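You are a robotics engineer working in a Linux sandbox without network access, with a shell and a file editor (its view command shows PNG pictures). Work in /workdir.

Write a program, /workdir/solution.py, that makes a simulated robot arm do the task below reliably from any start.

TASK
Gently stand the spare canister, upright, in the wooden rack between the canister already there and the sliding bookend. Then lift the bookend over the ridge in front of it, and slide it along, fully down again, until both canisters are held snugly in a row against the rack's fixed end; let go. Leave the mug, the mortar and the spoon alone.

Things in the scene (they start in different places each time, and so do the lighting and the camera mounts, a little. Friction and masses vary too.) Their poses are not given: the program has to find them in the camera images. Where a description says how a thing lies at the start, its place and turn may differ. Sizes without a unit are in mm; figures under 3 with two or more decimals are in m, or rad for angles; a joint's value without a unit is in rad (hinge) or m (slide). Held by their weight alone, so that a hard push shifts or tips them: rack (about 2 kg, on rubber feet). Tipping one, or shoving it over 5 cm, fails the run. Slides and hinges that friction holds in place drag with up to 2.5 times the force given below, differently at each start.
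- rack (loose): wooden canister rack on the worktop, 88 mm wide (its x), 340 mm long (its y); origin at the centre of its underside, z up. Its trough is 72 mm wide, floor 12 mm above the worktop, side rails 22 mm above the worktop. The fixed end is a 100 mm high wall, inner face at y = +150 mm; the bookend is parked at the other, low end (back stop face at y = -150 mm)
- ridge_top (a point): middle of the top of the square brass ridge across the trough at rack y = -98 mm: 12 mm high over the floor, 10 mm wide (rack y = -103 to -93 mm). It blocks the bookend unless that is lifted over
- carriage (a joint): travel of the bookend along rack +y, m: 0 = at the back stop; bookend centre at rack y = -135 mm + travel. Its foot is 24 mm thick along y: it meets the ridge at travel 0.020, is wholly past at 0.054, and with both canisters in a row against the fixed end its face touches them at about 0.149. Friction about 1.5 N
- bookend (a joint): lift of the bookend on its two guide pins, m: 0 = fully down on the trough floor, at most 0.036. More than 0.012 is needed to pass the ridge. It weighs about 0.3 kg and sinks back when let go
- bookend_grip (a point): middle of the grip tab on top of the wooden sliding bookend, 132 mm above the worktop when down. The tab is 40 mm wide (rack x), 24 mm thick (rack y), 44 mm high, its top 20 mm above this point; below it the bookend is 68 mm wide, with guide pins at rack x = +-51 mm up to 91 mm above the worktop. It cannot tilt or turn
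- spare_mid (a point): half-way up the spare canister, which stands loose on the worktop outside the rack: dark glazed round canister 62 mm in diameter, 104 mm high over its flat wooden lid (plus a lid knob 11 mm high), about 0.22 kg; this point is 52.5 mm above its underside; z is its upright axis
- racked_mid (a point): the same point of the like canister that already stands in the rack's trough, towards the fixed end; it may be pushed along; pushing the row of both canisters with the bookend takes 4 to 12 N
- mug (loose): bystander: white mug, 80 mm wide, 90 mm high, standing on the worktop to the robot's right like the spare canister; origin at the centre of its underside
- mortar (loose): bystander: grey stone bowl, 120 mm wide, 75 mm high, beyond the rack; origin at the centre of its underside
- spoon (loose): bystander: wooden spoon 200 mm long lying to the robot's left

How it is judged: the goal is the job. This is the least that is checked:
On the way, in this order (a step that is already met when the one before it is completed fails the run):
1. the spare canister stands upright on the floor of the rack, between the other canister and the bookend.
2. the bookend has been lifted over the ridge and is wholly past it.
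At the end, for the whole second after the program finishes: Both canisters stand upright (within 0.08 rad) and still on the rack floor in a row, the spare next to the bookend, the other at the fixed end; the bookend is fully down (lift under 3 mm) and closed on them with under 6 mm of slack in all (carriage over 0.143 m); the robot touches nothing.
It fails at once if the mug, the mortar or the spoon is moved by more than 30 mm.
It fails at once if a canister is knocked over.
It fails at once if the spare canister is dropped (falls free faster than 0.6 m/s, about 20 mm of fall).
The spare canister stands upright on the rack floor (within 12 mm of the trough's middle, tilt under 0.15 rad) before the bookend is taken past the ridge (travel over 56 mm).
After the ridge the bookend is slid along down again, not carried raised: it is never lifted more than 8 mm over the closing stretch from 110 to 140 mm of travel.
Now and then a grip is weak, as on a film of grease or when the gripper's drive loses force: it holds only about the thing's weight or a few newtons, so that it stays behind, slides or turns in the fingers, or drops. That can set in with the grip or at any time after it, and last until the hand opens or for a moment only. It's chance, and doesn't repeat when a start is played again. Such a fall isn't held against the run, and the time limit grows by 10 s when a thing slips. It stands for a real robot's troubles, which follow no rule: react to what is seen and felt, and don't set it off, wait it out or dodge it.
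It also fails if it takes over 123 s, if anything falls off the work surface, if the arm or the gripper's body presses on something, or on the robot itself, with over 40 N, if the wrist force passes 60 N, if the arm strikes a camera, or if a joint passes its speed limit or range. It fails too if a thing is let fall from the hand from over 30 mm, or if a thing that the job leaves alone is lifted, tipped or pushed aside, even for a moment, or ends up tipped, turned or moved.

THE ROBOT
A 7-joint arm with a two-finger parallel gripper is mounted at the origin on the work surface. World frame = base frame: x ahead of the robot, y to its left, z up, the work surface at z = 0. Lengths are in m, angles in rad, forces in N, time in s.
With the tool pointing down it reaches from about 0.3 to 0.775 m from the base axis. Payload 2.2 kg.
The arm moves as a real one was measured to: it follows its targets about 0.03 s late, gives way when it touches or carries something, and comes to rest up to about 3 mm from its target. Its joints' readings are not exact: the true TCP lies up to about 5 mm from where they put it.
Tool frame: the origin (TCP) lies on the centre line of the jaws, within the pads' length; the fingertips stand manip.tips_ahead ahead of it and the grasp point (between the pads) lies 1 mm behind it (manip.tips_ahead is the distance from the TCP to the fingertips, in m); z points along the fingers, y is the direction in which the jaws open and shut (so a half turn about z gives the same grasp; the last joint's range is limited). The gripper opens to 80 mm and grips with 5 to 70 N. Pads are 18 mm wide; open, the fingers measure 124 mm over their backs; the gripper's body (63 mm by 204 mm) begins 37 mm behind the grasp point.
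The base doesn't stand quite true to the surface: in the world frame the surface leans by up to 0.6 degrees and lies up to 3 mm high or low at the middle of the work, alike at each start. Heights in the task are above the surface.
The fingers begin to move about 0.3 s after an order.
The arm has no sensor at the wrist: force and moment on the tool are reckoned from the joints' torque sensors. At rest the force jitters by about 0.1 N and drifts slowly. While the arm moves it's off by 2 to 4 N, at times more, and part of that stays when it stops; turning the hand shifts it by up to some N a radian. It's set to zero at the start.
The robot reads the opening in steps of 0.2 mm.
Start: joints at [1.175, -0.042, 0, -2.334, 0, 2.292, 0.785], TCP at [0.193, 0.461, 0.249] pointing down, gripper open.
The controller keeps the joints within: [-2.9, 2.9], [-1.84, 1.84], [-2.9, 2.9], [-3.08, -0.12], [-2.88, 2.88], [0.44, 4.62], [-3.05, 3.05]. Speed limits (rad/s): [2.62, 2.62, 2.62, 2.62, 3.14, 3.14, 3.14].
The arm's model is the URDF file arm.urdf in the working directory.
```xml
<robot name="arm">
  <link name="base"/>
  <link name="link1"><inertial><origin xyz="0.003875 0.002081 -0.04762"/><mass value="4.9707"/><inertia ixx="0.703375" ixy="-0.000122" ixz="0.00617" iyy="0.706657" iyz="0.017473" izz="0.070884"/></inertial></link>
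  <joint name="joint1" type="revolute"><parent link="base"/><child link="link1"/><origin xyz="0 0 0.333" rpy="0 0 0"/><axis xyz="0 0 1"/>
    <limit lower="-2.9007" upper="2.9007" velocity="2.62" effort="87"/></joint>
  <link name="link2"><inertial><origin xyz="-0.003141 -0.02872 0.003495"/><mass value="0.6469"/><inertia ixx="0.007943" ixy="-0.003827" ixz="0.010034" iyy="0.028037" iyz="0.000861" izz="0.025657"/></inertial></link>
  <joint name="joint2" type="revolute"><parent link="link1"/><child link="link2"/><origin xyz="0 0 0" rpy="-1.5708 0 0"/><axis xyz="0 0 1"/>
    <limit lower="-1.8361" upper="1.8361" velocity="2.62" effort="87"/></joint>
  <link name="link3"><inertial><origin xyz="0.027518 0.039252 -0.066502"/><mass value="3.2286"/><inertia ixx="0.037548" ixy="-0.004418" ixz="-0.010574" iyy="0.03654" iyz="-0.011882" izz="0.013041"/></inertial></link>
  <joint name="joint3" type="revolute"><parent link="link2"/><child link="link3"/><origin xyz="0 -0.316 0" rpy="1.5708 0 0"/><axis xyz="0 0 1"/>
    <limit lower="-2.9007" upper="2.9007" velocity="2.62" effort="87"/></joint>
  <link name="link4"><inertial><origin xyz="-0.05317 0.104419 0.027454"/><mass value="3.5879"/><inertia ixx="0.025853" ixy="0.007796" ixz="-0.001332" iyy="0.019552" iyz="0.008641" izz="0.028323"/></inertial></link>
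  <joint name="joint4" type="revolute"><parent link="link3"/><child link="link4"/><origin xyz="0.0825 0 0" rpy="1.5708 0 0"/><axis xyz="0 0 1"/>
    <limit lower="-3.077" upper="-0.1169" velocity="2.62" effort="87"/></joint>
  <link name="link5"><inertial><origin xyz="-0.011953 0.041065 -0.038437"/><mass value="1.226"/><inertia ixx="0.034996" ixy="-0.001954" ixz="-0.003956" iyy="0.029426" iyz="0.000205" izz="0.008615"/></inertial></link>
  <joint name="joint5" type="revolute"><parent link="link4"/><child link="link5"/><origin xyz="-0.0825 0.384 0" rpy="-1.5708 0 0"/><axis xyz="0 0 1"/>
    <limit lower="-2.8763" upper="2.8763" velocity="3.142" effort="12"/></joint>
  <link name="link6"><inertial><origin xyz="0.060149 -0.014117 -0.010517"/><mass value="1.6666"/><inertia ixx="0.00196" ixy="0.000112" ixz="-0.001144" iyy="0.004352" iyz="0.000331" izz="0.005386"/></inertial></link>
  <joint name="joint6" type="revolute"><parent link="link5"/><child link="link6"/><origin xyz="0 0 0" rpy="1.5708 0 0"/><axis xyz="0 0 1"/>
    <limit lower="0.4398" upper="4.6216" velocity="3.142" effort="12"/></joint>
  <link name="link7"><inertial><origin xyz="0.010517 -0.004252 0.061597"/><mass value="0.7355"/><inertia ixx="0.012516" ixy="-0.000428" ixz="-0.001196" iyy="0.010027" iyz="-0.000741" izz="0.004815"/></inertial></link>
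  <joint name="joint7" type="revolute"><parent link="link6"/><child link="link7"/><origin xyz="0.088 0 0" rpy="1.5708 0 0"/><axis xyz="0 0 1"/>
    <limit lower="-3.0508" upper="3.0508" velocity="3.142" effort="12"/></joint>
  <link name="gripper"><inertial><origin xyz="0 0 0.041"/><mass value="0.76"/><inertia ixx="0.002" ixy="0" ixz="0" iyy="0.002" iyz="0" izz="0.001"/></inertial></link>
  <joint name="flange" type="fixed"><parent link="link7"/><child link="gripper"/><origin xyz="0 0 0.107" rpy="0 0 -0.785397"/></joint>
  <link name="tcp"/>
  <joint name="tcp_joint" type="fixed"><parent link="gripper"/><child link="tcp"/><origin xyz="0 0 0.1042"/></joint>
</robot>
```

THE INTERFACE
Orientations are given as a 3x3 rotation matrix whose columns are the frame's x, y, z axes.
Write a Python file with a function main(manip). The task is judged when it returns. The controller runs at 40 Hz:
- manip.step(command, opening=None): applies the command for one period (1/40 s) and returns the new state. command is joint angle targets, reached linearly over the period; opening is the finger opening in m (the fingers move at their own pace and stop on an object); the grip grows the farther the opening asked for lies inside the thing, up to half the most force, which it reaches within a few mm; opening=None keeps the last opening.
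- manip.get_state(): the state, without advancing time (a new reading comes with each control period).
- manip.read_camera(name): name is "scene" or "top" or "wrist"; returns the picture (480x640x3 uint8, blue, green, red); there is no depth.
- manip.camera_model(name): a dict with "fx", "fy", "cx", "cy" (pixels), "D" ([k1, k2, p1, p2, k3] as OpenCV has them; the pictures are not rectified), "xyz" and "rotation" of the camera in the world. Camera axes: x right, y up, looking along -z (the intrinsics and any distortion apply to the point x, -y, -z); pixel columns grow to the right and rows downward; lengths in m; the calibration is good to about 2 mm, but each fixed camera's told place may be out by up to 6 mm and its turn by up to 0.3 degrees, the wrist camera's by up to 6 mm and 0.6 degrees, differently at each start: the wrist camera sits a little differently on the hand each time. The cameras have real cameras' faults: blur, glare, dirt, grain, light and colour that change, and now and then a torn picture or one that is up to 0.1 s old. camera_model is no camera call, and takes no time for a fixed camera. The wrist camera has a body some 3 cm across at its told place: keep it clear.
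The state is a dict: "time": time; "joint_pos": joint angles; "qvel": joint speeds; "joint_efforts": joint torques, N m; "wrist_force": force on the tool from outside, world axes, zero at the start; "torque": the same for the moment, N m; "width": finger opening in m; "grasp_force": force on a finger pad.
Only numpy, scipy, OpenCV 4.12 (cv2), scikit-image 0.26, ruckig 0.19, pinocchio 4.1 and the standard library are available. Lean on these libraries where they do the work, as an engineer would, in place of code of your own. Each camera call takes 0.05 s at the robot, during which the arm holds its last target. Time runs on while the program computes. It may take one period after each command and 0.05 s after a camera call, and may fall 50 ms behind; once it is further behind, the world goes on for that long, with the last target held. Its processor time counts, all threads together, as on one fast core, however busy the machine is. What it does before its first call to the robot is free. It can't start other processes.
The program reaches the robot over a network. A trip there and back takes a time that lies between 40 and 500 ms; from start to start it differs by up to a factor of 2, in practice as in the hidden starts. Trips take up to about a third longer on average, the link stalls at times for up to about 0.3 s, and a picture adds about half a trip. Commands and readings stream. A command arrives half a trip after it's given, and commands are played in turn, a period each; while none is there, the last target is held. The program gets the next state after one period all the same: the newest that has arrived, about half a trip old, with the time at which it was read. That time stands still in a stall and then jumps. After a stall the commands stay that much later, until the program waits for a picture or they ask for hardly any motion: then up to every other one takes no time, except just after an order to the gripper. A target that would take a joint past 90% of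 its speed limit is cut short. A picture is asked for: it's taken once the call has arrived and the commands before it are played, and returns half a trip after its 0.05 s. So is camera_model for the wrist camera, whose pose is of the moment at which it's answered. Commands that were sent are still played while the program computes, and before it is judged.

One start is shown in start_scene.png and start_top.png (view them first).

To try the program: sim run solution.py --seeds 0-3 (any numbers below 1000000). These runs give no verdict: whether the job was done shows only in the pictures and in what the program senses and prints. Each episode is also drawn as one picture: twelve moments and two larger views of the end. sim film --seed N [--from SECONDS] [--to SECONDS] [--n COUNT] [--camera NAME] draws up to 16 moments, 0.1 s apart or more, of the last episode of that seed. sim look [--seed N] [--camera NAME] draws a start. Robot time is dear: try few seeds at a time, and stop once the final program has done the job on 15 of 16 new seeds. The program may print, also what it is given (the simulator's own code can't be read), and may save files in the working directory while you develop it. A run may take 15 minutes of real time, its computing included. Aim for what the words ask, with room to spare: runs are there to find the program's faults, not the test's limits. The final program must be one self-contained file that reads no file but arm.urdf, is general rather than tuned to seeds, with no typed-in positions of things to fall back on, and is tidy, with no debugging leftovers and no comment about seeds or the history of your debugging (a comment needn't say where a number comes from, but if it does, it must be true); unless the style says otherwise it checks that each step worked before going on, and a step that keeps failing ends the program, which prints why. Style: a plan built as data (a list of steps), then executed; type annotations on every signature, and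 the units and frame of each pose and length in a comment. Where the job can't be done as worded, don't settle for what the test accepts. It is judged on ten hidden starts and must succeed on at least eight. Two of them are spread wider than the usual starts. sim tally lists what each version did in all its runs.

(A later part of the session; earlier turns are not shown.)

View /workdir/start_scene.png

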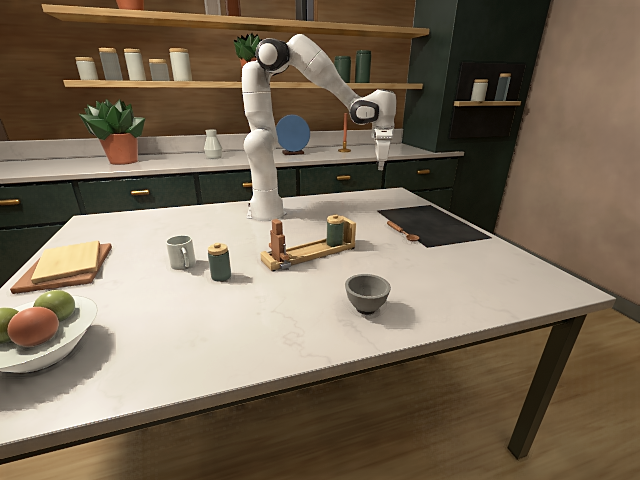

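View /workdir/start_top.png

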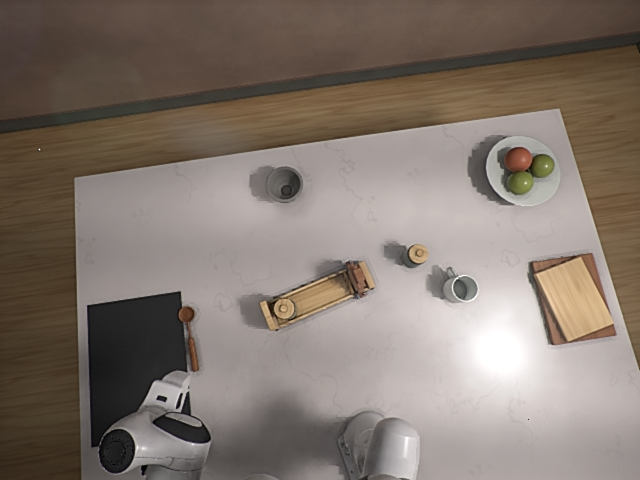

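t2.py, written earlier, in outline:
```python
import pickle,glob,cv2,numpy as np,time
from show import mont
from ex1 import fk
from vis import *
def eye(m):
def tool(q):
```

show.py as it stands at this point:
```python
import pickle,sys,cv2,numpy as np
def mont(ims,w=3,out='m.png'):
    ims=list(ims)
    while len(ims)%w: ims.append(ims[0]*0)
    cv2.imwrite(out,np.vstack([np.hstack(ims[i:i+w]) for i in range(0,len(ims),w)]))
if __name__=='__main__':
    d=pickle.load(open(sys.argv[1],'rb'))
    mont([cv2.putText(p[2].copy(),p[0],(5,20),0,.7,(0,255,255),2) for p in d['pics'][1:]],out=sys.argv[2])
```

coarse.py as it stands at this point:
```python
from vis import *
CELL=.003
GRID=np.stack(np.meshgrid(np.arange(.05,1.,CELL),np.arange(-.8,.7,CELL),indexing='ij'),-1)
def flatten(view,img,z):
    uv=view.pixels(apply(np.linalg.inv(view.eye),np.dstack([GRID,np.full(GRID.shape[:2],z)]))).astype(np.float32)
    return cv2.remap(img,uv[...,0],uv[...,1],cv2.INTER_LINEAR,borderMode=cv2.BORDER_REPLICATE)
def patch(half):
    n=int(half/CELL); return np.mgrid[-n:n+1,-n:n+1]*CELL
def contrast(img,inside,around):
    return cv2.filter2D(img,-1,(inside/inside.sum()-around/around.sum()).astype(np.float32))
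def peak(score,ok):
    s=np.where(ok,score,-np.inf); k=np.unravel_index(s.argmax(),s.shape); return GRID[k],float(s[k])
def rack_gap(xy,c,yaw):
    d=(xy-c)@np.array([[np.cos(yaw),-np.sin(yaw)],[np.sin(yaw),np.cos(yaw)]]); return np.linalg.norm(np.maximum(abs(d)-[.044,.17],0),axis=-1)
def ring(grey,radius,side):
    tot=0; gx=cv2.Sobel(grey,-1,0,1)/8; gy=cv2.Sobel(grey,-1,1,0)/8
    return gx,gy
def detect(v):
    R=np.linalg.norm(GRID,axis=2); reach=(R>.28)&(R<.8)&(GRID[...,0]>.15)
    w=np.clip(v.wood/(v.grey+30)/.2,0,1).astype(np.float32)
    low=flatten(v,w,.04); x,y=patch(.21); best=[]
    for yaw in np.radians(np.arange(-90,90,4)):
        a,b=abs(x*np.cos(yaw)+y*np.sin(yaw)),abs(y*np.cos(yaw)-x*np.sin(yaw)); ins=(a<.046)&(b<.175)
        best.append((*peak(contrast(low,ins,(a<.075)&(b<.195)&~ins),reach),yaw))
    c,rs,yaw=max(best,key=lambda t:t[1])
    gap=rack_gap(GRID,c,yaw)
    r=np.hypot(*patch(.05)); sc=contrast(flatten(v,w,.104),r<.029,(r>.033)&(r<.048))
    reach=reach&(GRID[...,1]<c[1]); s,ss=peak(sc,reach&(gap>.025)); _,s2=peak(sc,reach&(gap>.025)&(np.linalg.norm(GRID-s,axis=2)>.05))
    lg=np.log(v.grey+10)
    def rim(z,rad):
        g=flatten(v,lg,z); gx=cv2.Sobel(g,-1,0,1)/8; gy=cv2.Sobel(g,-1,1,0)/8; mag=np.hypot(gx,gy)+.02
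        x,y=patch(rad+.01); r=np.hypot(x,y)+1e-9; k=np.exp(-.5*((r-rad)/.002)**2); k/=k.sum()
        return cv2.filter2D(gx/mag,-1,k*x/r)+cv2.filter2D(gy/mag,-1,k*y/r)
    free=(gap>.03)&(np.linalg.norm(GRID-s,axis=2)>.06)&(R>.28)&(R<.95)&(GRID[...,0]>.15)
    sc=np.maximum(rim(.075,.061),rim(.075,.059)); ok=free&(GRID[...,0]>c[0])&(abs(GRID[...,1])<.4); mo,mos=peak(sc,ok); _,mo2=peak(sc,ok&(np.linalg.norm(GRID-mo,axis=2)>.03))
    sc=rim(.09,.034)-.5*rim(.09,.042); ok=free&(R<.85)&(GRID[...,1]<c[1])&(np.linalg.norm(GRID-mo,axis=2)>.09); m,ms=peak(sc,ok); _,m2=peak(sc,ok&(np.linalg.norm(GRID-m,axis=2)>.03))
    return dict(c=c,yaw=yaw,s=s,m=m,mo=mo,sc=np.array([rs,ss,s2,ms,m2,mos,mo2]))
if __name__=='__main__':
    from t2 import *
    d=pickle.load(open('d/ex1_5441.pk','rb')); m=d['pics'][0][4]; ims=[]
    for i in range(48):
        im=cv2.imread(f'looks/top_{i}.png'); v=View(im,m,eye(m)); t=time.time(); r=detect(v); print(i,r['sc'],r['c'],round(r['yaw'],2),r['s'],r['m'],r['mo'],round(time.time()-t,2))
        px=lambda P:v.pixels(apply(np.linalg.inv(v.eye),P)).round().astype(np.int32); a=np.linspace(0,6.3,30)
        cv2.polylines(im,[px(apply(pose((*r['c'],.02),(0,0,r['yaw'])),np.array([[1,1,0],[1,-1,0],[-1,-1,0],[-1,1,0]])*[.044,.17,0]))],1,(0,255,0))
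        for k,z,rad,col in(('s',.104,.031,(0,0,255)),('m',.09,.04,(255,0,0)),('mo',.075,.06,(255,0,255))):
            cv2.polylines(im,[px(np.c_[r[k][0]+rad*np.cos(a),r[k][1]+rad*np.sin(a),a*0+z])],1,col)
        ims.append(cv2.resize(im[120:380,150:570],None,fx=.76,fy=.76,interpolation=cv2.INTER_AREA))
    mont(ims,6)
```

```bash
cd /workdir; cat > solution.py <<'E'
"""Stand the spare canister in the rack, then close the bookend on the row.

The top camera finds things roughly. The wrist camera measures them by fitting the outline
of a solid model to the border between wood and everything else; the same fit calibrates
the camera's seat on the hand. Contacts are felt. See build_plan for the order of the work.

Units: m, rad, N, s; px where said. A pose is a 4x4 matrix. Frames:
  world    the robot's base, as the joint readings put it
  tool     at the TCP, z along the fingers, y along the jaws; "yaw" is the heading of its x
  rack     centre of the rack's underside, y towards the fixed end, z up
  bookend  the rack's axes, on the worktop below the middle of the bookend
  spare, racked   centre of that canister's underside, z along its axis
  camera   x right, y down, z ahead
"""
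from collections import Counter
from dataclasses import dataclass
from functools import partial
from typing import Any, Callable, Optional, Sequence

import cv2
import numpy as np
import pinocchio as pin
import ruckig
from scipy.interpolate import CubicSpline
from scipy.optimize import least_squares

Array = np.ndarray
State = dict[str, Any]
Guard = Callable[[State], bool]
Span = tuple[float, float]

# What is believed about the scene, by name:
#   mount    wrist camera's offset from its told seat: shift (m, tool), turn (rad, camera)
#   rack     x, y, z (m, world), yaw, lean about x, lean about y (rad, world)
#   bookend  travel (m along rack y)
#   racked   x, y (m, rack)
#   spare    x, y, z (m, world), lean about x, lean about y (rad, world)
Estimate = dict[str, Array]

# The things (m, rack frame unless said otherwise).
FLOOR_Z = 0.012
WALL_Y = 0.150
PARKED_Y = -0.135          # bookend's centre at zero travel
TAB_THICKNESS = 0.024
CAN_RADIUS = 0.031
LID_Z = 0.104              # canister frame
RIDGE_MET = 0.020          # travel
RIDGE_PASSED = 0.054       # travel
SNUG = 0.149               # travel

# The handling (m).
FULL_OPENING = 0.080
SQUEEZE = 0.009            # opening asked for, inside the thing
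JAW_ROOM = 0.018           # opening beyond the thing, to come and go
CAN_GRIP_Z = 0.086         # TCP, canister frame: pads on the glaze, hand above the knob
TAB_GRIP_Z = 0.141         # TCP, rack frame: fingertips above the canisters' knobs
BOOKEND_LIFT = 0.024       # midway between the ridge's top and the end of the pins
BEYOND_RIDGE = 0.070       # travel at which the bookend is lowered again
PLACE_GAP = 0.014          # along rack y, between the canisters when the spare is set down
CARRY_HEIGHTS = (0.050, 0.125, 0.185)  # spare's underside above the worktop, lowest first
CLEAR_Z = 0.21             # TCP, world: the empty hand passes over everything
REACH = (0.31, 0.76)       # TCP from the base axis

PERIOD = 1 / 40            # s
MAX_TRIES = 4
UP = np.array([0.0, 0.0, 1.0])  # world


class StepFailed(Exception):
    """A step did not have its effect; the message says what was seen or felt."""


def pose(shift: Sequence[float] = (0, 0, 0), turn: Sequence[float] = (0, 0, 0)) -> Array:
    """Pose from a shift (m) and a rotation vector (rad), both in the parent frame."""
    result = np.eye(4)
    result[:3, :3] = pin.exp3(np.array(turn, float))
    result[:3, 3] = shift
    return result


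def apply(frame: Array, points: Any) -> Array:
    """Points (m) given in a frame, expressed in that frame's parent."""
    return np.asarray(points) @ frame[:3, :3].T + frame[:3, 3]


# ------------------------------------------------------------------ model of the scene

OTHER, WOOD, UNSURE = 0, 1, 2


@dataclass(frozen=True)
class Solid:
    """A box, or the upright cylinder that fits in it."""
    body: str
    centre: Array          # m, body frame
    half: Array            # m, body frame
    look: int
    bevel: float           # m, radius of its edges
    is_round: bool


def box(body: str, x: Span, y: Span, z: Span, look: int, bevel: float = 0.0,
        is_round: bool = False) -> Solid:
    """Solid that covers the given spans (m, body frame)."""
    spans = np.array([x, y, z])
    return Solid(body, spans.mean(1), np.ptp(spans, axis=1) / 2, look, bevel, is_round)


def drum(body: str, radius: float, z: Span, look: int, bevel: float = 0.0) -> Solid:
    """Cylinder about the body's z axis (m, body frame)."""
    return box(body, (-radius, radius), (-radius, radius), z, look, bevel, True)


# m, each in its body's frame. UNSURE solids only mask what lies behind them.
SOLIDS = [
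    box("rack", (-0.044, 0.044), (-0.17, 0.17), (0.004, FLOOR_Z), WOOD, 0.003),
    box("rack", (-0.044, -0.036), (-0.17, 0.17), (0.004, 0.022), WOOD, 0.003),
    box("rack", (0.036, 0.044), (-0.17, 0.17), (0.004, 0.022), WOOD, 0.003),
    box("rack", (-0.044, 0.044), (WALL_Y, 0.17), (0.004, 0.100), WOOD, 0.005),
    box("rack", (-0.044, 0.044), (-0.17, -0.15), (0.004, 0.034), WOOD, 0.005),
    box("bookend", (-0.034, 0.034), (-0.012, 0.012), (FLOOR_Z, 0.108), WOOD, 0.004),
    box("bookend", (-0.020, 0.020), (-0.012, 0.012), (0.108, 0.152), WOOD, 0.007),
    *(box("bookend", x, y, z, UNSURE)
      for x in ((-0.062, -0.036), (0.036, 0.062))
      for y, z in (((-0.024, 0.024), (0.0, 0.030)), ((-0.012, 0.012), (0.0, 0.095)))),
    *(solid for body in ("racked", "spare") for solid in (
        drum(body, CAN_RADIUS, (0.0, 0.091), OTHER, 0.004),
        drum(body, 0.0288, (0.091, LID_Z), WOOD, 0.003),
        drum(body, 0.009, (LID_Z, 0.115), WOOD))),
    *(box("tool", (-0.014, 0.014), y, (-0.040, 0.012), UNSURE)
      for y in ((-0.070, -0.038), (0.038, 0.070))),
]


def body_pose(estimate: Estimate, body: str) -> Array:
    """Pose of the rack, the bookend or a canister (m, world)."""
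    if body == "spare":
        return pose(estimate["spare"][:3], (*estimate["spare"][3:], 0))
    x, y, z, yaw, lean_x, lean_y = estimate["rack"]
    rack = pose((x, y, z), (lean_x, lean_y, 0)) @ pose(turn=(0, 0, yaw))
    if body == "bookend":
        return rack @ pose((0, PARKED_Y + estimate["bookend"][0], 0))
    if body == "racked":
        return rack @ pose((*estimate["racked"], FLOOR_Z))
    return rack


def from_rack(estimate: Estimate, point: Any) -> Array:
    """Points (m) of the rack frame, in the world."""
    return apply(body_pose(estimate, "rack"), point)


def to_rack(estimate: Estimate, point: Any) -> Array:
    """Points (m) of the world, in the rack frame."""
    return apply(np.linalg.inv(body_pose(estimate, "rack")), point)


def with_travel(estimate: Estimate, travel: float) -> Estimate:
    """The scene with the bookend at a travel (m), having pushed the row ahead of it."""
    spare = to_rack(estimate, estimate["spare"][:3])  # m, rack
    face = PARKED_Y + min(travel, SNUG) + TAB_THICKNESS / 2  # m, rack y
    spare[1] = max(spare[1], face + CAN_RADIUS)
    racked_x, racked_y = estimate["racked"]
    return {**estimate, "bookend": np.array([travel]),
            "spare": np.r_[from_rack(estimate, spare), estimate["spare"][3:]],
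            "racked": np.array([racked_x, max(racked_y, spare[1] + 2 * CAN_RADIUS)])}


def with_spare_at(estimate: Estimate, xy: Array) -> Estimate:
    """The scene with the spare upright at xy (m, world), on the rack or on the worktop."""
    x, y, _ = to_rack(estimate, np.r_[xy, estimate["rack"][2]])
    z = FLOOR_Z if abs(x) < 0.044 and abs(y) < WALL_Y else 0.0
    return {**estimate, "spare": np.r_[from_rack(estimate, (x, y, z)), 0, 0]}


# ------------------------------------------------------------------ pictures

def told_pose(model: dict[str, Any]) -> Array:
    """Pose of a camera frame (m, world) from the robot's camera model."""
    result = pose(model["xyz"])
    result[:3, :3] = np.asarray(model["rotation"]) * (1, -1, -1)
    return result


class View:
    """A picture and the camera that took it."""

    def __init__(self, image: Array, model: dict[str, Any], eye: Array,
                 tool: Optional[Array] = None) -> None:
        # m. Wrist camera: eye is in the tool frame, tool in the world. Else eye is in the world.
        self.eye, self.tool = eye, tool
        self.matrix = np.array([[model["fx"], 0, model["cx"]],
                                [0, model["fy"], model["cy"]], [0, 0, 1]])  # px
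        self.distortion = np.asarray(model["D"], float)
        smooth = cv2.GaussianBlur(cv2.medianBlur(image, 3).astype(np.float32), (0, 0),
                                  0.7 if tool is None else 1.5)
        blue, _, red = cv2.split(smooth)
        balance = float(np.percentile((red[::8, ::8] + 1) / (blue[::8, ::8] + 1), 30)) ** 0.5
        self.wood = red / balance - blue * balance  # near zero on the worktop, lit or shaded
        self.grey = smooth.mean(2)

    def to_camera(self, estimate: Estimate, body: str) -> Array:
        """Pose of a body in the wrist camera's frame (m)."""
        mount = estimate["mount"]
        camera = self.tool @ pose(mount[:3]) @ self.eye @ pose(turn=mount[3:])
        return np.linalg.solve(camera, self.tool if body == "tool" else body_pose(estimate, body))

    def pixels(self, points: Array) -> Array:
        """Where points (m, camera) appear (px). Unlike cv2.projectPoints, builds no Jacobian."""
        x, y = np.moveaxis(points[..., :2] / np.maximum(points[..., 2:], 1e-3), -1, 0)
        k1, k2, p1, p2, k3 = self.distortion
        r2 = x * x + y * y
        radial = 1 + r2 * (k1 + r2 * (k2 + r2 * k3))
        bent = np.stack([x * radial + 2 * p1 * x * y + p2 * (r2 + 2 * x * x),
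                         y * radial + 2 * p2 * x * y + p1 * (r2 + 2 * y * y)], -1)
        return bent * np.diag(self.matrix)[:2] + self.matrix[:2, 2]

    def cast(self, estimate: Estimate, pixels: Array) -> tuple[Array, Array]:
        """The look and the depth (m, camera z) of the model behind each pixel."""
        flat = cv2.undistortPoints(pixels.reshape(-1, 1, 2), self.matrix, self.distortion)[:, 0]
        rays = np.vstack([flat.T, np.ones(len(flat))])
        look, depth = np.full(len(flat), OTHER), np.full(len(flat), np.inf)
        for solid in SOLIDS:
            camera = np.linalg.inv(self.to_camera(estimate, solid.body))  # m, body frame
            start = (camera[:3, 3] - solid.centre) / solid.half
            along = camera[:3, :3] @ rays / solid.half[:, None] + 1e-12
            middle, reach = -start[:, None] / along, 1 / np.abs(along)
            near, far = (middle - reach).max(0), (middle + reach).min(0)
            if solid.is_round:
                a, b = (along[:2] ** 2).sum(0), start[:2] @ along[:2]
                root = np.sqrt(np.maximum(b * b - a * (start[:2] @ start[:2] - 1), 0))
                near, far = np.maximum(near, (-b - root) / a), np.minimum(far, (root - b) / a)
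            hit = (near < far) & (near > 0) & (near < depth)
            look[hit], depth[hit] = solid.look, near[hit]
        return look, depth


def edge_samples(solid: Solid, eye: Array) -> tuple[Array, Array, Array]:
    """Points on a solid's sharp edges, their tangents, and the same points on its rounded
    outline as seen from eye (all m, body frame)."""
    if solid.is_round:
        angle = np.linspace(0, 2 * np.pi, 64, endpoint=False)
        cos, sin = np.cos(angle), np.sin(angle)
        units = [np.c_[cos, sin, np.full(64, z)] for z in (-1.0, 1.0)]
        tangents = [np.c_[-sin, cos, np.zeros(64)]] * 2
        graze = np.arccos(min(1.0, solid.half[0] / np.hypot(*eye[:2])))
        lines = [(2, np.array([np.cos(a), np.sin(a), 0]))
                 for a in np.arctan2(eye[1], eye[0]) + np.array([-graze, graze])]
    else:
        units, tangents = [], []
        lines = [(axis, np.roll([0.0, i, j], axis))
                 for axis in range(3) for i in (-1, 1) for j in (-1, 1)]
    for axis, middle in lines:
        count = max(2, int(2 * solid.half[axis] / 0.003))  # 3 mm apart
        units.append(middle + np.outer((2 * np.arange(count) + 1) / count - 1, np.eye(3)[axis]))
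        tangents.append(np.tile(np.eye(3)[axis], (count, 1)))
    unit, tangent = np.vstack(units), np.vstack(tangents)
    points = solid.centre + solid.half * unit
    corner = np.trunc(unit * 1.0001)
    if solid.is_round:
        corner[:, :2] = unit[:, :2]
    outward = np.cross(tangent, points - eye)
    outward *= (np.sign((outward * corner).sum(1)) / np.linalg.norm(outward, axis=1))[:, None]
    return points, tangent, points + solid.bevel * (outward - corner)


@dataclass(frozen=True)
class Outline:
    """Points of a body where wood should border on something else, and where it does."""
    view: View
    body: str
    points: Array          # m, body frame
    normals: Array         # in the picture, pointing out of the wood
    seen: Array            # px
    found: Array           # whether there was an edge near the point

    def misfit(self, estimate: Estimate) -> Array:
        """Distance (px) from each point to its edge."""
        shown = self.view.pixels(apply(self.view.to_camera(estimate, self.body), self.points))
        return ((self.seen - shown) * self.normals).sum(1)


def find_edges(wood: Array, pixels: Array, normals: Array, reach: int) -> tuple[Array, Array]:
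    """Where the wood colour falls most steeply within reach (px) along each normal."""
    offsets = np.arange(-reach - 2.0, reach + 3.0)
    track = (pixels[:, None] + offsets[:, None] * normals[:, None]).astype(np.float32)
    profile = cv2.remap(wood, track, None, cv2.INTER_LINEAR, borderMode=cv2.BORDER_REPLICATE)
    fall = (profile[:, :-2] - profile[:, 2:]) / 2
    before, here, after, offsets = fall[:, :-2], fall[:, 1:-1], fall[:, 2:], offsets[2:-2]
    peaks = here * (here >= before) * (here >= after)
    best = np.arange(len(pixels)), np.argmax(peaks * np.exp(-0.5 * (offsets / reach) ** 2), 1)
    bend = np.minimum(before[best] - 2 * here[best] + after[best], -1e-6)
    shift = offsets[best[1]] + np.clip(0.5 * (before[best] - after[best]) / bend, -1, 1)
    return pixels + shift[:, None] * normals, peaks[best] > 0.7


def trace(view: View, estimate: Estimate, body: str, reach: int) -> Optional[Outline]:
    """Match a body's visible outline to edges within reach (px); None if it is out of sight."""
    frame = view.to_camera(estimate, body)
    eye = np.linalg.inv(frame)[:3, 3]  # m, body frame
    sharp, tangents, rounded = map(np.vstack, zip(*(
        edge_samples(solid, eye) for solid in SOLIDS
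        if solid.body == body and solid.look != UNSURE)))
    ahead = apply(frame, sharp)  # m, camera
    pixels = view.pixels(ahead)
    normals = (view.pixels(apply(frame, sharp + 1e-4 * tangents)) - pixels)[:, ::-1] * (1, -1)
    normals /= np.linalg.norm(normals, axis=1, keepdims=True) + 1e-12
    size = np.array(view.wood.shape[::-1])  # px
    probes = pixels + np.array([-5, -0.2, 0.2, 5])[:, None, None] * normals
    look, depth = (a.reshape(4, -1) for a in view.cast(estimate, np.clip(probes, 0, size)))
    keep = ((pixels > 6).all(1) & (pixels < size - 6).all(1)
            & (look[0] == look[1]) & (look[2] == look[3]) & (look[1] + look[2] == WOOD + OTHER)
            & (np.abs(depth[1:3].min(0) - ahead[:, 2]) < 0.004))
    if not keep.any():
        return None
    points, normals = rounded[keep], (normals * np.where(look[1] == WOOD, 1, -1)[:, None])[keep]
    return Outline(view, body, points, normals,
                   *find_edges(view.wood, view.pixels(apply(frame, points)), normals, reach))


def fit(views: Sequence[View], estimate: Estimate,
        doubt: dict[str, Sequence[float]]) -> tuple[Estimate, dict[str, float]]:
    """Adjust the entries named in doubt (standard deviations, in the entries' units).
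    Also returns, for each body, the share of its outline that the pictures bear out."""
    bodies = [name for name in doubt if name != "mount"]
    scale = np.concatenate(list(doubt.values()))
    free = scale > 0
    cuts = np.cumsum([len(entry) for entry in doubt.values()])[:-1]

    def adjusted(change: Array) -> Estimate:
        full = np.zeros(len(scale))
        full[free] = change * scale[free]
        return {**estimate, **{name: estimate[name] + part
                               for name, part in zip(doubt, np.split(full, cuts))}}

    def residuals(change: Array, outlines: list[Outline], slack: float) -> Array:
        trial = adjusted(change)
        misfit = np.concatenate([[], *(o.misfit(trial)[o.found] for o in outlines)])
        return np.r_[np.sign(misfit) * slack * np.sqrt(np.log1p((misfit / slack) ** 2)) / 2, change]

    change = np.zeros(free.sum())
    for reach in (24, 12, 6, 4):  # px
        traced = (trace(view, adjusted(change), body, reach) for view in views for body in bodies)
        outlines = [outline for outline in traced if outline is not None]
        change = least_squares(residuals, change, args=(outlines, reach / 4),
                               max_nfev=6, ftol=1e-3).x
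    result = adjusted(change)
    support = {}
    for body in bodies:
        agree = np.concatenate([[], *(o.found & (np.abs(o.misfit(result)) < 2.5)
                                      for o in outlines if o.body == body)])
        support[body] = float(agree.sum() / max(len(agree), 8))
    return result, support


def likeliest(view: View, candidates: Sequence[Estimate]) -> Estimate:
    """The candidate whose wooden parts best cover the wood in the picture."""
    rows, columns = np.mgrid[4:view.wood.shape[0]:8, 4:view.wood.shape[1]:8].reshape(2, -1)
    wood = view.wood[rows, columns]
    vote = np.clip(wood / max(np.percentile(wood, 98), 1.0) - 0.35, -0.35, 0.35)
    pixels = np.c_[columns, rows].astype(float)
    scores = [vote[view.cast(candidate, pixels)[0] == WOOD].sum() for candidate in candidates]
    return candidates[int(np.argmax(scores))]


def require_seen(support: dict[str, float]) -> None:
    """Fail unless the pictures bear out every fitted body."""
    for body, share in support.items():
        if share < (0.65 if body == "rack" else 0.45):
            raise StepFailed(f"only {share:.0%} of the outline of '{body}' is where it should be")


# ------------------------------------------------------------------ the top camera's map

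CELL = 0.003  # m
MAP = np.stack(np.meshgrid(np.arange(0.0, 1.05, CELL), np.arange(-0.8, 0.8, CELL),
                           indexing="ij"), -1)  # m, world x and y


@dataclass(frozen=True)
class Obstacle:
    """An upright cylinder to keep clear of."""
    xy: Array              # m, world
    radius: float          # m
    top: float             # m above the worktop


def on_map(view: View, channel: Array, height: float) -> Array:
    """A fixed camera's picture, laid on the level plane at a height (m, world)."""
    points = np.dstack([MAP, np.full(MAP.shape[:2], height)])
    pixels = view.pixels(apply(np.linalg.inv(view.eye), points)).astype(np.float32)
    return cv2.remap(channel, pixels, None, cv2.INTER_LINEAR, borderMode=cv2.BORDER_REPLICATE)


def stencil(half: float) -> Array:
    """x and y offsets (m, world axes) of the map cells in a square of a half width (m)."""
    count = int(half / CELL)
    return np.mgrid[-count:count + 1, -count:count + 1] * CELL


def rim_score(plane: Array, radius: float, noise: float) -> Array:
    """For each map cell, how consistently (-1 to 1) values rise outwards at a radius (m)."""
    slope_x, slope_y = cv2.Sobel(plane, -1, 0, 1) / 8, cv2.Sobel(plane, -1, 1, 0) / 8
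    steepness = np.hypot(slope_x, slope_y) + noise
    x, y = stencil(radius + 0.01)
    distance = np.hypot(x, y) + 1e-9
    ring = np.exp(-0.5 * ((distance - radius) / 0.002) ** 2)
    ring /= ring.sum() * distance
    return (cv2.filter2D(slope_x / steepness, -1, ring * x)
            + cv2.filter2D(slope_y / steepness, -1, ring * y))


def best_cell(score: Array, allowed: Array) -> tuple[float, Array]:
    """The highest allowed score and its place (m, world)."""
    cell = np.unravel_index(np.argmax(np.where(allowed, score, -np.inf)), score.shape)
    return float(score[cell]), MAP[cell]


def survey_worktop(view: View) -> tuple[Estimate, list[Obstacle], bool]:
    """Rough places of the rack (either way round) and the spare; the mug and the mortar;
    and whether those two were seen beyond doubt."""
    distance = np.linalg.norm(MAP, axis=2)  # m from the base axis
    ahead = (distance > 0.27) & (MAP[..., 0] > 0.15)
    reachable = ahead & (distance < 0.80)

    wood = on_map(view, np.clip(5 * view.wood / (view.grey + 30), 0, 1), 0.04)
    x, y = stencil(0.21)
    matches = []
    for yaw in np.radians(np.arange(-90, 90, 4)):
        across = np.abs(x * np.cos(yaw) + y * np.sin(yaw))  # m, rack x
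        along = np.abs(y * np.cos(yaw) - x * np.sin(yaw))   # m, rack y
        inside = (across < 0.046) & (along < 0.175)
        around = (across < 0.075) & (along < 0.195) & ~inside
        contrast = cv2.filter2D(wood, -1, inside / inside.sum() - around / around.sum())
        matches.append((*best_cell(contrast, reachable), yaw))
    rack_score, rack, yaw = matches[int(np.argmax([match[0] for match in matches]))]
    if rack_score < 0.4:
        raise StepFailed("the top camera shows no rack")
    local = (MAP - rack) @ pose(turn=(0, 0, yaw))[:2, :2]  # m, rack
    off_rack = np.linalg.norm(np.maximum(np.abs(local) - (0.044, 0.17), 0), axis=2) > 0.025
    right = MAP[..., 1] < max(rack[1], 0.0)

    lid_score, spare = best_cell(-rim_score(on_map(view, view.wood, LID_Z), 0.029, 2.0),
                                 reachable & off_rack & right)
    if lid_score < 0.4:
        raise StepFailed("the top camera shows no spare canister")
    vacant = ahead & off_rack & (np.linalg.norm(MAP - spare, axis=2) > 0.06)

    brightness = np.log(view.grey + 10)
    mortar_score, mortar = best_cell(
        rim_score(on_map(view, brightness, 0.075), 0.060, 0.02),
        vacant & (distance < 0.97) & (MAP[..., 0] > rack[0]) & (np.abs(MAP[..., 1]) < 0.4))
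    rim = on_map(view, brightness, 0.090)
    mug_score, mug = best_cell(
        rim_score(rim, 0.034, 0.02) - 0.5 * rim_score(rim, 0.042, 0.02),
        vacant & right & (distance < 0.87) & (np.linalg.norm(MAP - mortar, axis=2) > 0.09))

    estimate = {"mount": np.zeros(6), "rack": np.r_[rack, 0, yaw, 0, 0],
                "bookend": np.array([RIDGE_MET / 2]),
                "racked": np.array([0, WALL_Y - CAN_RADIUS]), "spare": np.r_[spare, 0, 0, 0]}
    # The mug's radius takes in its handle, whichever way that points.
    bystanders = [Obstacle(mug, 0.085, 0.090), Obstacle(mortar, 0.068, 0.075)]
    return estimate, bystanders, mug_score > 0.62 and mortar_score > 0.5


# ------------------------------------------------------------------ finding room

def rack_obstacles(estimate: Estimate) -> list[Obstacle]:
    """The tall parts of the rack and of what is in it."""
    bookend = PARKED_Y + estimate["bookend"][0]  # m, rack y
    parts = [(0.0, bookend, 0.045, 0.152),  # m: rack x, rack y, radius, top
             (-0.048, bookend, 0.020, 0.108), (0.048, bookend, 0.020, 0.108),
             (-0.024, 0.160, 0.024, 0.100), (0.024, 0.160, 0.024, 0.100),
             (*estimate["racked"], CAN_RADIUS, 0.127)]
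    return [Obstacle(from_rack(estimate, (x, y, 0))[:2], radius, top)
            for x, y, radius, top in parts]


def roomiest_yaw(xy: Array, obstacles: Sequence[Obstacle], preferred: float) -> float:
    """Yaw (rad, world) near the preferred one that leaves the hand room to grip a canister
    standing at xy (m, world)."""
    # m: tool x, tool y, radius, and height above the worktop of fingers, body and camera.
    hand = np.array([*((0, y, 0.014, CAN_GRIP_Z - 0.008) for y in (-0.05, 0.05)),
                     *((0, y, 0.034, CAN_GRIP_Z + 0.038) for y in (-0.075, -0.04, 0.04, 0.075)),
                     (0.065, 0.018, 0.025, CAN_GRIP_Z + 0.055)])
    yaws = preferred + np.radians(np.arange(-180, 61, 10))
    yaws = yaws[np.abs(yaws - np.arctan2(xy[1], xy[0]) - np.pi / 4) < 2.7]  # last joint's range
    cos, sin = np.cos(yaws)[:, None], np.sin(yaws)[:, None]
    places = xy + np.dstack([hand[:, 0] * cos + hand[:, 1] * sin,
                             hand[:, 0] * sin - hand[:, 1] * cos])  # m, world
    room = np.full(len(yaws), 0.02)  # m; more than this is no better
    for obstacle in obstacles:
        gaps = np.linalg.norm(places - obstacle.xy, axis=2) - hand[:, 2] - obstacle.radius
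        room = np.minimum(room, np.maximum(gaps, hand[:, 3] - obstacle.top + 0.008).min(1))
    return float(yaws[np.argmax(room - 0.002 * np.abs(yaws - preferred))])


def find_route(estimate: Estimate, start: Array, goal: Array, obstacles: Sequence[Obstacle],
               heights: Sequence[float]) -> tuple[float, Array]:
    """The lowest of the heights (m above the worktop) at which the spare can be carried from
    start to goal, and a short curve for it that spends little time over the rails (m, world)."""
    t = np.linspace(0, 1, 40)[:, None]
    bends = np.mgrid[-0.3:0.3:9j, -0.3:0.3:9j].reshape(2, -1).T  # m, of Bezier control points
    first, second = np.repeat(bends, len(bends), 0), np.tile(bends, (len(bends), 1))
    curves = start + t * (goal - start) + 3 * t * (1 - t) * (
        (1 - t) * first[:, None] + t * second[:, None])
    steps = np.linalg.norm(np.diff(curves, axis=1), axis=2)
    local = np.abs(to_rack(estimate, np.dstack([curves, np.zeros(curves.shape[:2])])))
    over_rails = (local[:, 1:, 0] < 0.075) & (local[:, 1:, 1] < 0.2)
    cost = ((steps * (1 + 2 * over_rails)).sum(1)
            + 40 * np.linalg.norm(np.diff(curves, 2, axis=1), axis=2).max(1))
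    distance = np.linalg.norm(curves, axis=2)
    ends = np.linalg.norm([start, goal], axis=1)
    usable = ((distance.min(1) > min(REACH[0], *ends) - 0.005)
              & (distance.max(1) < max(REACH[1], *ends) + 0.005)
              & (curves[..., 1].min(1) > min(start[1], goal[1]) - 0.02))
    for height in heights:
        clear = usable.copy()
        for obstacle in obstacles:
            if obstacle.top + 0.03 > height:
                gaps = np.linalg.norm(curves - obstacle.xy, axis=2) - obstacle.radius
                clear &= gaps.min(1) > CAN_RADIUS + 0.010
        if clear.any():
            return height, curves[np.argmin(np.where(clear, cost, np.inf))]
    raise StepFailed("there is no way to carry the spare to the rack")


# ------------------------------------------------------------------ the arm

class Arm:
    """Moves the hand, pointing straight down, and reads its senses."""

    MOVING = [0, 1, 3, 5, 6]  # the other two joints stay put, which keeps the arm in one plane

    def __init__(self, manip: Any) -> None:
        self.manip = manip
        self.model = pin.buildModelFromUrdf("arm.urdf")
        self.data = self.model.createData()
        self.tcp = self.model.getFrameId("tcp")
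        self.lens = manip.camera_model("wrist")
        self.state: State = manip.get_state()
        tool = self.tool_pose(self.state["joint_pos"])
        self.eye = np.linalg.solve(tool, told_pose(self.lens))  # m, camera in the tool frame
        self.joints = np.array(self.state["joint_pos"])         # rad, the last command
        self.target = tool[:3, 3]                               # m, world: the last command's TCP
        self.yaw = float(np.arctan2(tool[1, 0], tool[0, 0]))    # rad, world

    def tool_pose(self, joints: Array) -> Array:
        """Pose of the tool (m, world) at joint angles (rad)."""
        pin.framesForwardKinematics(self.model, self.data, np.asarray(joints))
        return self.data.oMf[self.tcp].homogeneous.copy()

    def position(self) -> Array:
        """Where the TCP was last read to be (m, world)."""
        return self.tool_pose(self.state["joint_pos"])[:3, 3]

    def solve(self, point: Array, yaw: float, joints: Array) -> Array:
        """Joint angles (rad), near the given ones, for a TCP (m, world) and a yaw (rad, world)."""
        rotation = pin.rpy.rpyToMatrix(np.pi, 0.0, yaw)
        joints = joints.copy()
        for _ in range(30):
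            tool = self.tool_pose(joints)
            error = np.r_[point - tool[:3, 3], pin.log3(rotation @ tool[:3, :3].T)]
            jacobian = pin.computeFrameJacobian(self.model, self.data, joints, self.tcp,
                                                pin.LOCAL_WORLD_ALIGNED)
            change = np.linalg.lstsq(jacobian[:, self.MOVING], error, rcond=None)[0]
            joints[self.MOVING] += np.clip(change, -0.2, 0.2)
            if np.abs(change).max() < 1e-5:
                break
        if (np.abs(error[:3]).max() > 0.001
                or (joints < self.model.lowerPositionLimit + 0.02).any()
                or (joints > self.model.upperPositionLimit - 0.02).any()):
            raise StepFailed(f"the arm cannot reach {np.round(point, 3)}")
        return joints

    def follow(self, points: Array, speed: float, yaw: Optional[float] = None,
               guard: Optional[Guard] = None) -> bool:
        """Take the TCP through points (m, world) at a speed (m/s), turning to a yaw (rad,
        world). Brakes and returns False as soon as the guard holds."""
        yaw = self.yaw if yaw is None else yaw
        corners = np.vstack([self.target, points])
        covered = np.r_[0, np.cumsum(np.linalg.norm(np.diff(corners, axis=0), axis=1) + 1e-9)]
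        shares = np.linspace(0, 1, 5 + int(covered[-1] / 0.015 + abs(yaw - self.yaw) / 0.3))
        stations = np.c_[np.transpose([np.interp(shares * covered[-1], covered, axis)
                                       for axis in corners.T]),
                         self.yaw + shares * (yaw - self.yaw)]
        joints = [self.joints]
        for station in stations[1:]:
            joints.append(self.solve(station[:3], station[3], joints[-1]))
        path = CubicSpline(shares, np.c_[joints, stations])
        joint_load = (np.abs(path(shares, 1)[:, :7]) / self.model.velocityLimit).max()
        rate = min(speed / covered[-1], 0.55 / (joint_load + 1e-9), 10.0)  # share per second

        timer, now, then = ruckig.Ruckig(1, PERIOD), ruckig.InputParameter(1), ruckig.OutputParameter(1)
        now.target_position = [1.0]
        now.max_velocity, now.max_acceleration, now.max_jerk = [rate], [4 * rate], [30 * rate]
        result, free = ruckig.Result.Working, True
        while result == ruckig.Result.Working:
            result = timer.update(now, then)
            then.pass_to_input(now)
            command = path(min(then.new_position[0], 1.0))
            self.joints, self.target, self.yaw = command[:7], command[7:10], float(command[10])
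            self.state = self.manip.step(self.joints)
            if free and guard is not None and guard(self.state):
                free = False
                now.control_interface = ruckig.ControlInterface.Velocity
        return free

    def rest(self) -> None:
        """Hold still, long enough for the arm to stop and for its pictures to be fresh."""
        for _ in range(12):
            self.state = self.manip.step(self.joints)

    def settle(self) -> None:
        """Wait until the state shows the arm at rest after all commands given so far."""
        self.rest()
        self.manip.camera_model("wrist")  # answered only once the commands are played
        self.state = self.manip.get_state()

    def arrive(self, point: Array) -> None:
        """Settle, then make up for the arm's coming to rest beside a point (m, world)."""
        self.settle()
        miss = (point - self.position()) * (1, 1, 0)
        if np.linalg.norm(miss) > 0.0012:
            self.follow(self.target + np.clip(miss, -0.004, 0.004), 0.03)

    def set_jaws(self, opening: float, reached: Guard) -> None:
        """Order an opening (m) and wait, 2.5 s at most, until the fingers have done so."""
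        for _ in range(100):
            self.state = self.manip.step(self.joints, opening)
            if reached(self.state):
                return

    def open(self, opening: float) -> None:
        """Bring the empty or releasing fingers to an opening (m)."""
        def reached(state: State) -> bool:
            return abs(state["width"] - opening) < 0.002

        self.set_jaws(opening, reached)
        if not reached(self.state):
            raise StepFailed(f"the fingers stay at {self.state['width'] * 1000:.0f} mm")

    def grip(self, size: float) -> None:
        """Close on a thing of a size (m along tool y)."""
        def firm(state: State) -> bool:
            return state["grasp_force"] > 25 and abs(state["width"] - size) < 0.003

        self.set_jaws(size - SQUEEZE, firm)
        if not firm(self.state):
            raise StepFailed(f"no firm grip: {self.state['grasp_force']:.0f} N "
                             f"at {self.state['width'] * 1000:.1f} mm")

    def withdraw(self) -> None:
        """Let go of whatever is held, and rise above everything."""
        if self.target[2] < CLEAR_Z - 0.005:
            self.settle()
            self.open(min(self.state["width"] + JAW_ROOM, FULL_OPENING))
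            self.follow(np.r_[self.target[:2], CLEAR_Z], 0.25)

    def look_from(self, point: Array, yaw: float) -> View:
        """Wrist picture with the TCP at or near a point (m, world), at a yaw (rad, world)."""
        self.withdraw()
        self.state = self.manip.step(self.joints, FULL_OPENING)
        distance = np.hypot(*point[:2])
        self.follow(np.r_[point[:2] * np.clip(distance, *REACH) / distance, point[2]], 0.4, yaw)
        self.rest()
        image = self.manip.read_camera("wrist")
        self.state = self.manip.get_state()
        return View(image, self.lens, self.eye, self.tool_pose(self.state["joint_pos"]))

    def reach_down(self, point: Array, yaw: float, opening: float) -> None:
        """Bring the fingers, at an opening (m) and a yaw (rad, world), down to a point
        (m, world)."""
        self.state = self.manip.step(self.joints, opening)
        self.follow(np.r_[point[:2], CLEAR_Z], 0.35, yaw)
        self.open(opening)
        self.follow(point, 0.15)
        self.arrive(point)
        if self.position()[2] > point[2] + 0.003:
            raise StepFailed("the hand met something on its way down")

    def set_down(self, expected: float, lost: Guard) -> None:
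        """From rest, lower the load until it stands, which should be at a TCP height of
        expected (m, world), and ease off."""
        hanging = self.state["wrist_force"][2]  # N, world z

        def stop(state: State) -> bool:
            return lost(state) or state["wrist_force"][2] - hanging > 4.5

        depth = 0.002  # m below the expected height
        while depth < 0.010:
            self.follow(np.r_[self.target[:2], expected - depth], 0.012, guard=stop)
            self.settle()
            if lost(self.state):
                raise StepFailed("it slipped out of the fingers")
            standing = self.position()[2]
            if stop(self.state) and standing > self.target[2]:
                self.follow(np.r_[self.target[:2], standing], 0.03)
                return
            if self.target[2] < expected - depth + 0.001:
                depth += 0.0025
        raise StepFailed("the rack's floor was not felt")


# ------------------------------------------------------------------ the job

def spare_lost(state: State) -> bool:
    """Whether the fingers have shut past the width of the canister's lid."""
    return state["width"] < 2 * CAN_RADIUS - SQUEEZE + 0.002


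def tab_lost(state: State) -> bool:
    """Whether the fingers have shut past the tab or been forced off it."""
    return abs(state["width"] - TAB_THICKNESS) > 0.003


class Job:
    """What is known of the scene, and the steps that act on it."""

    def __init__(self, manip: Any) -> None:
        self.manip = manip
        self.arm = Arm(manip)
        self.scene: Estimate = {}
        self.bystanders: list[Obstacle] = []
        self.carry_heights: Sequence[float] = CARRY_HEIGHTS  # m above the worktop
        self.spare_grip_z = 0.0       # m, TCP in the spare's frame
        self.tab_grip = np.zeros(3)   # m, TCP in the bookend's frame, with the bookend down
        self.idle_force = np.zeros(3)  # N, world: the reading with the tab gripped and at rest

    def lengthwise(self) -> float:
        """Yaw (rad, world) that puts the jaws along the rack."""
        return (self.scene["rack"][3] + np.pi / 2) % np.pi - np.pi / 2

    def crosswise(self) -> float:
        """Yaw (rad, world) that puts the jaws across the rack."""
        return self.lengthwise() + np.pi / 2

    def obstacles(self) -> list[Obstacle]:
        """All that the hand and the spare must keep clear of."""
        return self.bystanders + rack_obstacles(self.scene)

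    def overview(self) -> View:
        """Wrist picture of the whole rack."""
        offset = apply(pose(turn=(0, 0, self.lengthwise())), (0.015, 0.018, 0.30))  # m, world
        return self.arm.look_from(self.scene["rack"][:3] + offset, self.lengthwise())

    def find_things(self) -> None:
        """Place everything roughly, from the top camera."""
        image = np.median([self.manip.read_camera("top") for _ in range(3)], 0).astype(np.uint8)
        model = self.manip.camera_model("top")
        self.scene, self.bystanders, sure = survey_worktop(View(image, model, told_pose(model)))
        self.carry_heights = CARRY_HEIGHTS if sure else CARRY_HEIGHTS[1:]

    def measure_rack(self) -> None:
        """Measure the rack and the wrist camera's seat, from views a quarter turn apart."""
        views, scene = [self.overview()], self.scene
        scene = likeliest(views[0], [
            {**scene, "rack": np.r_[from_rack(scene, (0, y, 0)), scene["rack"][3] + turn, 0, 0]}
            for y in np.arange(-0.03, 0.031, 0.01) for turn in (0, np.pi)])
        scene, _ = fit(views, scene, {"rack": (0.01, 0.01, 0.004, 0.05, 0, 0)})
        scene = likeliest(views[0], [{**scene, "racked": np.array([0, y])}
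                                     for y in np.arange(WALL_Y - CAN_RADIUS, 0.02, -0.007)])
        scene = likeliest(views[0], [{**scene, "bookend": np.array([travel])}
                                     for travel in np.linspace(0, RIDGE_MET, 6)])
        for ahead in (-0.07, 0.08):  # m along tool x
            offset = apply(pose(turn=(0, 0, self.crosswise())), (ahead, 0, 0.26))  # m, world
            views.append(self.arm.look_from(scene["rack"][:3] + offset, self.crosswise()))
        scene, support = fit(views, scene, {
            "rack": (0.01, 0.01, 0.005, 0.05, 0.007, 0.007), "bookend": (0.005,),
            "racked": (0.003, 0.01), "mount": (0.004, 0.004, 0, 0.007, 0.007, 0.007)})
        require_seen(support)
        self.scene = scene

    def locate_spare(self) -> None:
        """Measure the spare from above, searching around where it was last known to be."""
        xy = self.scene["spare"][:2]  # m, world
        yaw = roomiest_yaw(xy, self.obstacles(), self.crosswise())
        view = self.arm.look_from(np.r_[xy, 0.24], yaw)
        racked = body_pose(self.scene, "racked")[:2, 3]  # m, world
        for radius in (0.013, 0.085):  # m
            places = xy + np.mgrid[-7:8, -7:8].reshape(2, -1).T * 0.012
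            self.scene, support = fit([view], likeliest(view, [
                with_spare_at(self.scene, place) for place in places
                if np.linalg.norm(place - xy) < radius]),
                {"spare": (0.01, 0.01, 0.005, 0.03, 0.03)})
            if support["spare"] > 0.7:
                break
        if np.linalg.norm(self.scene["spare"][:2] - racked) < 1.5 * CAN_RADIUS:
            raise StepFailed("the only canister in sight is the racked one")
        require_seen(support)

    def grip_spare(self) -> None:
        """Grip the spare from above, just under its lid."""
        point = apply(body_pose(self.scene, "spare"), (0, 0, CAN_GRIP_Z))  # m, world
        self.arm.reach_down(point, self.arm.yaw, FULL_OPENING)
        self.spare_grip_z = self.arm.position()[2] - self.scene["spare"][2]
        self.arm.grip(2 * CAN_RADIUS)

    def carry_spare(self) -> None:
        """Carry the spare to above its place: low, so that it lands standing if it slips."""
        arm, scene = self.arm, self.scene
        y = scene["racked"][1] - 2 * CAN_RADIUS - PLACE_GAP  # m, rack
        goal = from_rack(scene, (0, y, CARRY_HEIGHTS[0] + self.spare_grip_z))  # m, world
        height, route = find_route(scene, arm.target[:2], goal[:2], self.obstacles(),
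                                   self.carry_heights)
        z = goal[2] + height - CARRY_HEIGHTS[0]  # m, world

        def slipped(state: State) -> bool:
            if not spare_lost(state):
                self.scene["spare"] = np.r_[arm.position()[:2], scene["spare"][2], 0, 0]
            return spare_lost(state)

        arm.follow(np.r_[arm.target[:2], z], 0.12)
        arm.settle()
        if not slipped(arm.state) and arm.follow(
                np.c_[route, np.full(len(route), z)], 0.2, self.crosswise(), slipped):
            arm.follow(goal, 0.1, guard=slipped)
            arm.arrive(goal)
        if slipped(arm.state):
            raise StepFailed("it slipped out of the fingers")

    def stand_spare(self) -> None:
        """Lower the spare until it is felt to stand on the rack's floor, and let go."""
        self.scene = with_spare_at(self.scene, self.arm.position()[:2])
        self.arm.set_down(self.scene["spare"][2] + self.spare_grip_z, spare_lost)
        self.arm.withdraw()

    def inspect_rack(self) -> None:
        """Measure the rack, the bookend and both canisters as they are now."""
        view = self.overview()
        scene = likeliest(view, [with_travel(self.scene, travel)
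                                 for travel in np.arange(0, SNUG + 0.004, 0.005)])
        scene, support = fit([view], scene, {
            "rack": (0.004, 0.004, 0.0005, 0.01, 0, 0), "bookend": (0.005,),
            "racked": (0.003, 0.006), "spare": (0.005, 0.005, 0.002, 0.05, 0.05)})
        require_seen(support)
        self.scene = scene

    def spare_is_racked(self) -> bool:
        """Whether the spare, as last measured, is upright in the trough where it belongs."""
        x, y, z = to_rack(self.scene, self.scene["spare"][:3])  # m, rack
        return bool(abs(x) < 0.008 and -0.05 < y < self.scene["racked"][1]
                    and abs(z - FLOOR_Z) < 0.006 and np.hypot(*self.scene["spare"][3:]) < 0.08)

    def check_spare(self) -> None:
        """See that the spare stands in the rack."""
        self.inspect_rack()
        if not self.spare_is_racked():
            raise StepFailed("the spare does not stand upright on the rack's floor")

    def grip_bookend(self) -> None:
        """Grip the tab by its broad faces, so that a finger pushes it along."""
        bookend = body_pose(self.scene, "bookend")  # m, world
        self.arm.reach_down(apply(bookend, (0, 0, TAB_GRIP_Z)), self.lengthwise(),
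                            TAB_THICKNESS + JAW_ROOM)
        self.idle_force = self.arm.state["wrist_force"]
        self.tab_grip = np.array([0, 0, to_rack(self.scene, self.arm.position())[2]])
        self.arm.grip(TAB_THICKNESS)

    def felt_travel(self) -> float:
        """The gripped bookend's travel (m) by the joint readings."""
        return to_rack(self.scene, self.arm.position())[1] - PARKED_Y

    def tab_point(self, travel: float, lift: float) -> Array:
        """The TCP (m, world) that holds the bookend at a travel and a lift (m, rack)."""
        return from_rack(self.scene, self.tab_grip + (0, PARKED_Y + travel, lift))

    def slide(self, travel: float, lift: float, speed: float) -> bool:
        """Lead the bookend towards a travel and a lift (m, rack) at a speed (m/s), and settle.
        False if it resists with more than the row and the slide together can."""
        along = body_pose(self.scene, "rack")[:3, 1]  # world

        def stop(state: State) -> bool:
            return tab_lost(state) or (self.idle_force - state["wrist_force"]) @ along > 22

        self.arm.follow(self.tab_point(travel, lift), speed, guard=stop)
        self.arm.settle()
        if tab_lost(self.arm.state):
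            raise StepFailed("it slipped out of the fingers")
        return not stop(self.arm.state)

    def ease_off(self) -> None:
        """Take the push off the bookend without drawing it back."""
        aim = to_rack(self.scene, self.arm.target)  # m, rack
        aim[1] = min(aim[1], PARKED_Y + self.felt_travel() + 0.0015)
        self.arm.follow(from_rack(self.scene, aim), 0.03)

    def is_past_ridge(self) -> bool:
        """Whether the bookend, as last measured, is wholly past the ridge."""
        return bool(self.scene["bookend"][0] > RIDGE_PASSED + 0.002)

    def cross_ridge(self) -> None:
        """Lift the bookend, feel that it clears the ridge, take it across and lower it."""
        start = self.scene["bookend"][0]  # m of travel
        self.slide(start, BOOKEND_LIFT, 0.06)
        for travel, least in ((RIDGE_MET + 0.012, RIDGE_MET + 0.005),
                              (BEYOND_RIDGE, RIDGE_PASSED + 0.005)):
            if travel > start and not (self.slide(travel, BOOKEND_LIFT, 0.05)
                                       and self.felt_travel() > least):
                self.ease_off()
                raise StepFailed("the bookend caught on the ridge")
        self.arm.set_down(self.tab_point(BEYOND_RIDGE, 0)[2], tab_lost)
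        self.tab_grip[2] = to_rack(self.scene, self.arm.target)[2]

    def close_row(self) -> None:
        """Slide the bookend along the floor, then press on in small steps until it stops."""
        goal = SNUG  # m of travel asked for; the arm gives way by some mm
        free = self.slide(goal, 0, 0.035)
        while free and goal < SNUG + 0.025:
            before = self.felt_travel()
            advance = max(SNUG - before, 0) + 0.003
            goal += advance
            free = self.slide(goal, 0, 0.015)
            travel = self.felt_travel()
            stopped = travel - before < advance - 0.002
            if travel > SNUG + 0.004 or (stopped and travel > SNUG - 0.003):
                break
        self.ease_off()
        if self.felt_travel() < SNUG - 0.005:
            raise StepFailed(f"the bookend jams at {self.felt_travel() * 1000:.0f} mm of travel")

    def check_row(self) -> None:
        """With the hand away, see that the bookend is closed on two upright canisters."""
        self.inspect_rack()
        travel = self.scene["bookend"][0]  # m
        if travel < SNUG - 0.004 or not self.spare_is_racked():
            raise StepFailed(f"the row is not snug and upright, at {travel * 1000:.0f} mm of travel")
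        print(f"The row is closed, with the bookend at {travel * 1000:.1f} mm of travel.")


@dataclass(frozen=True)
class Step:
    """An action that raises StepFailed unless it worked, and how to go on if it did not."""
    name: str
    action: Callable[[], None]
    resume_at: str
    needless: Optional[Callable[[], bool]] = None


def build_plan(job: Job) -> list[Step]:
    """The job, step by step."""
    spare_step = partial(Step, resume_at="locate the spare", needless=job.spare_is_racked)
    bookend_step = partial(Step, resume_at="locate the bookend")
    return [
        Step("find the things", job.find_things, "find the things"),
        Step("measure the rack", job.measure_rack, "measure the rack"),
        Step("locate the spare", job.locate_spare, "locate the spare"),
        spare_step("grip the spare", job.grip_spare),
        spare_step("carry the spare", job.carry_spare),
        spare_step("stand the spare in the rack", job.stand_spare),
        Step("check the spare", job.check_spare, "locate the spare"),
        bookend_step("locate the bookend", job.inspect_rack, needless=job.is_rack_fresh),
        bookend_step("grip the bookend", job.grip_bookend),
        bookend_step("lift the bookend over the ridge", job.cross_ridge, needless=job.is_past_ridge),
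        bookend_step("close the row", job.close_row),
        bookend_step("let go", job.arm.withdraw),
        bookend_step("check the row", job.check_row),
    ]


def execute(plan: Sequence[Step]) -> None:
    """Work through a plan, going back after a failed step; give up on one that keeps failing."""
    names = [step.name for step in plan]
    failures: Counter[str] = Counter()
    index = 0
    while index < len(plan):
        step = plan[index]
        try:
            if step.needless is None or not step.needless():
                step.action()
            index += 1
        except StepFailed as reason:
            failures[step.name] += 1
            print(f"Could not {step.name}: {reason}.")
            if failures[step.name] >= MAX_TRIES:
                print(f"Giving up after {MAX_TRIES} tries at this step.")
                return
            index = names.index(step.resume_at)


def main(manip: Any) -> None:
    """Do the job on the robot."""
    execute(build_plan(Job(manip)))
E
python3 - <<'E'
s=open('/workdir/solution.py').read()
s=s.replace("job.inspect_rack, needless=job.is_rack_fresh)","job.inspect_rack)")
open('/workdir/solution.py','w').write(s)
E
cat > t4.py <<'E'
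import solution as S, pickle, glob, cv2, numpy as np, time
from solution import *
from t2 import tool
from show import mont
np.set_printoptions(precision=3,suppress=True,linewidth=170)
d=pickle.load(open('d/ex1_5441.pk','rb')); m=d['pics'][0][4]
sc=[]; ob=S.best_cell
def bc(s,a):
    r=ob(s,a); sc.append(r[0]); return r
S.best_cell=bc; ims=[]
for i in range(48):
    im=cv2.imread(f'looks/top_{i}.png'); v=View(im,m,told_pose(m)); t=time.process_time(); e,by,sure=survey_worktop(v); t1=time.process_time()
    e['racked'][1]=.1; obs=by+rack_obstacles(e); a=e['rack'][3]
    h,route=find_route(e,e['spare'][:2],from_rack(e,(0,.024,0))[:2],obs,CARRY_HEIGHTS); yaw=roomiest_yaw(e['spare'][:2],obs,a+np.pi/2)
    print(i,np.array(sc[-3:]),sure,h,round(yaw-a-np.pi/2,2),e['spare'][:2],round(t1-t,2),round(time.process_time()-t1,2))
    px=lambda P:v.pixels(apply(np.linalg.inv(v.eye),P)).round().astype(np.int32); an=np.linspace(0,6.3,30)
    for o in obs: cv2.polylines(im,[px(np.c_[o.xy[0]+o.radius*np.cos(an),o.xy[1]+o.radius*np.sin(an),an*0+.05])],1,(255,0,0))
    cv2.polylines(im,[px(np.c_[route,route[:,0]*0+.05])],0,(0,0,255) if h>.06 else (0,160,0),2)
    j=np.array([np.sin(yaw),-np.cos(yaw),0])*.1; c=np.r_[e['spare'][:2],.1]; cv2.polylines(im,[px(np.array([c-j,c+j]))],0,(255,0,255),1)
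    ims.append(cv2.resize(im[120:380,150:570],None,fx=.76,fy=.76,interpolation=cv2.INTER_AREA))
mont(ims,6)
E
python3 t4.py
```

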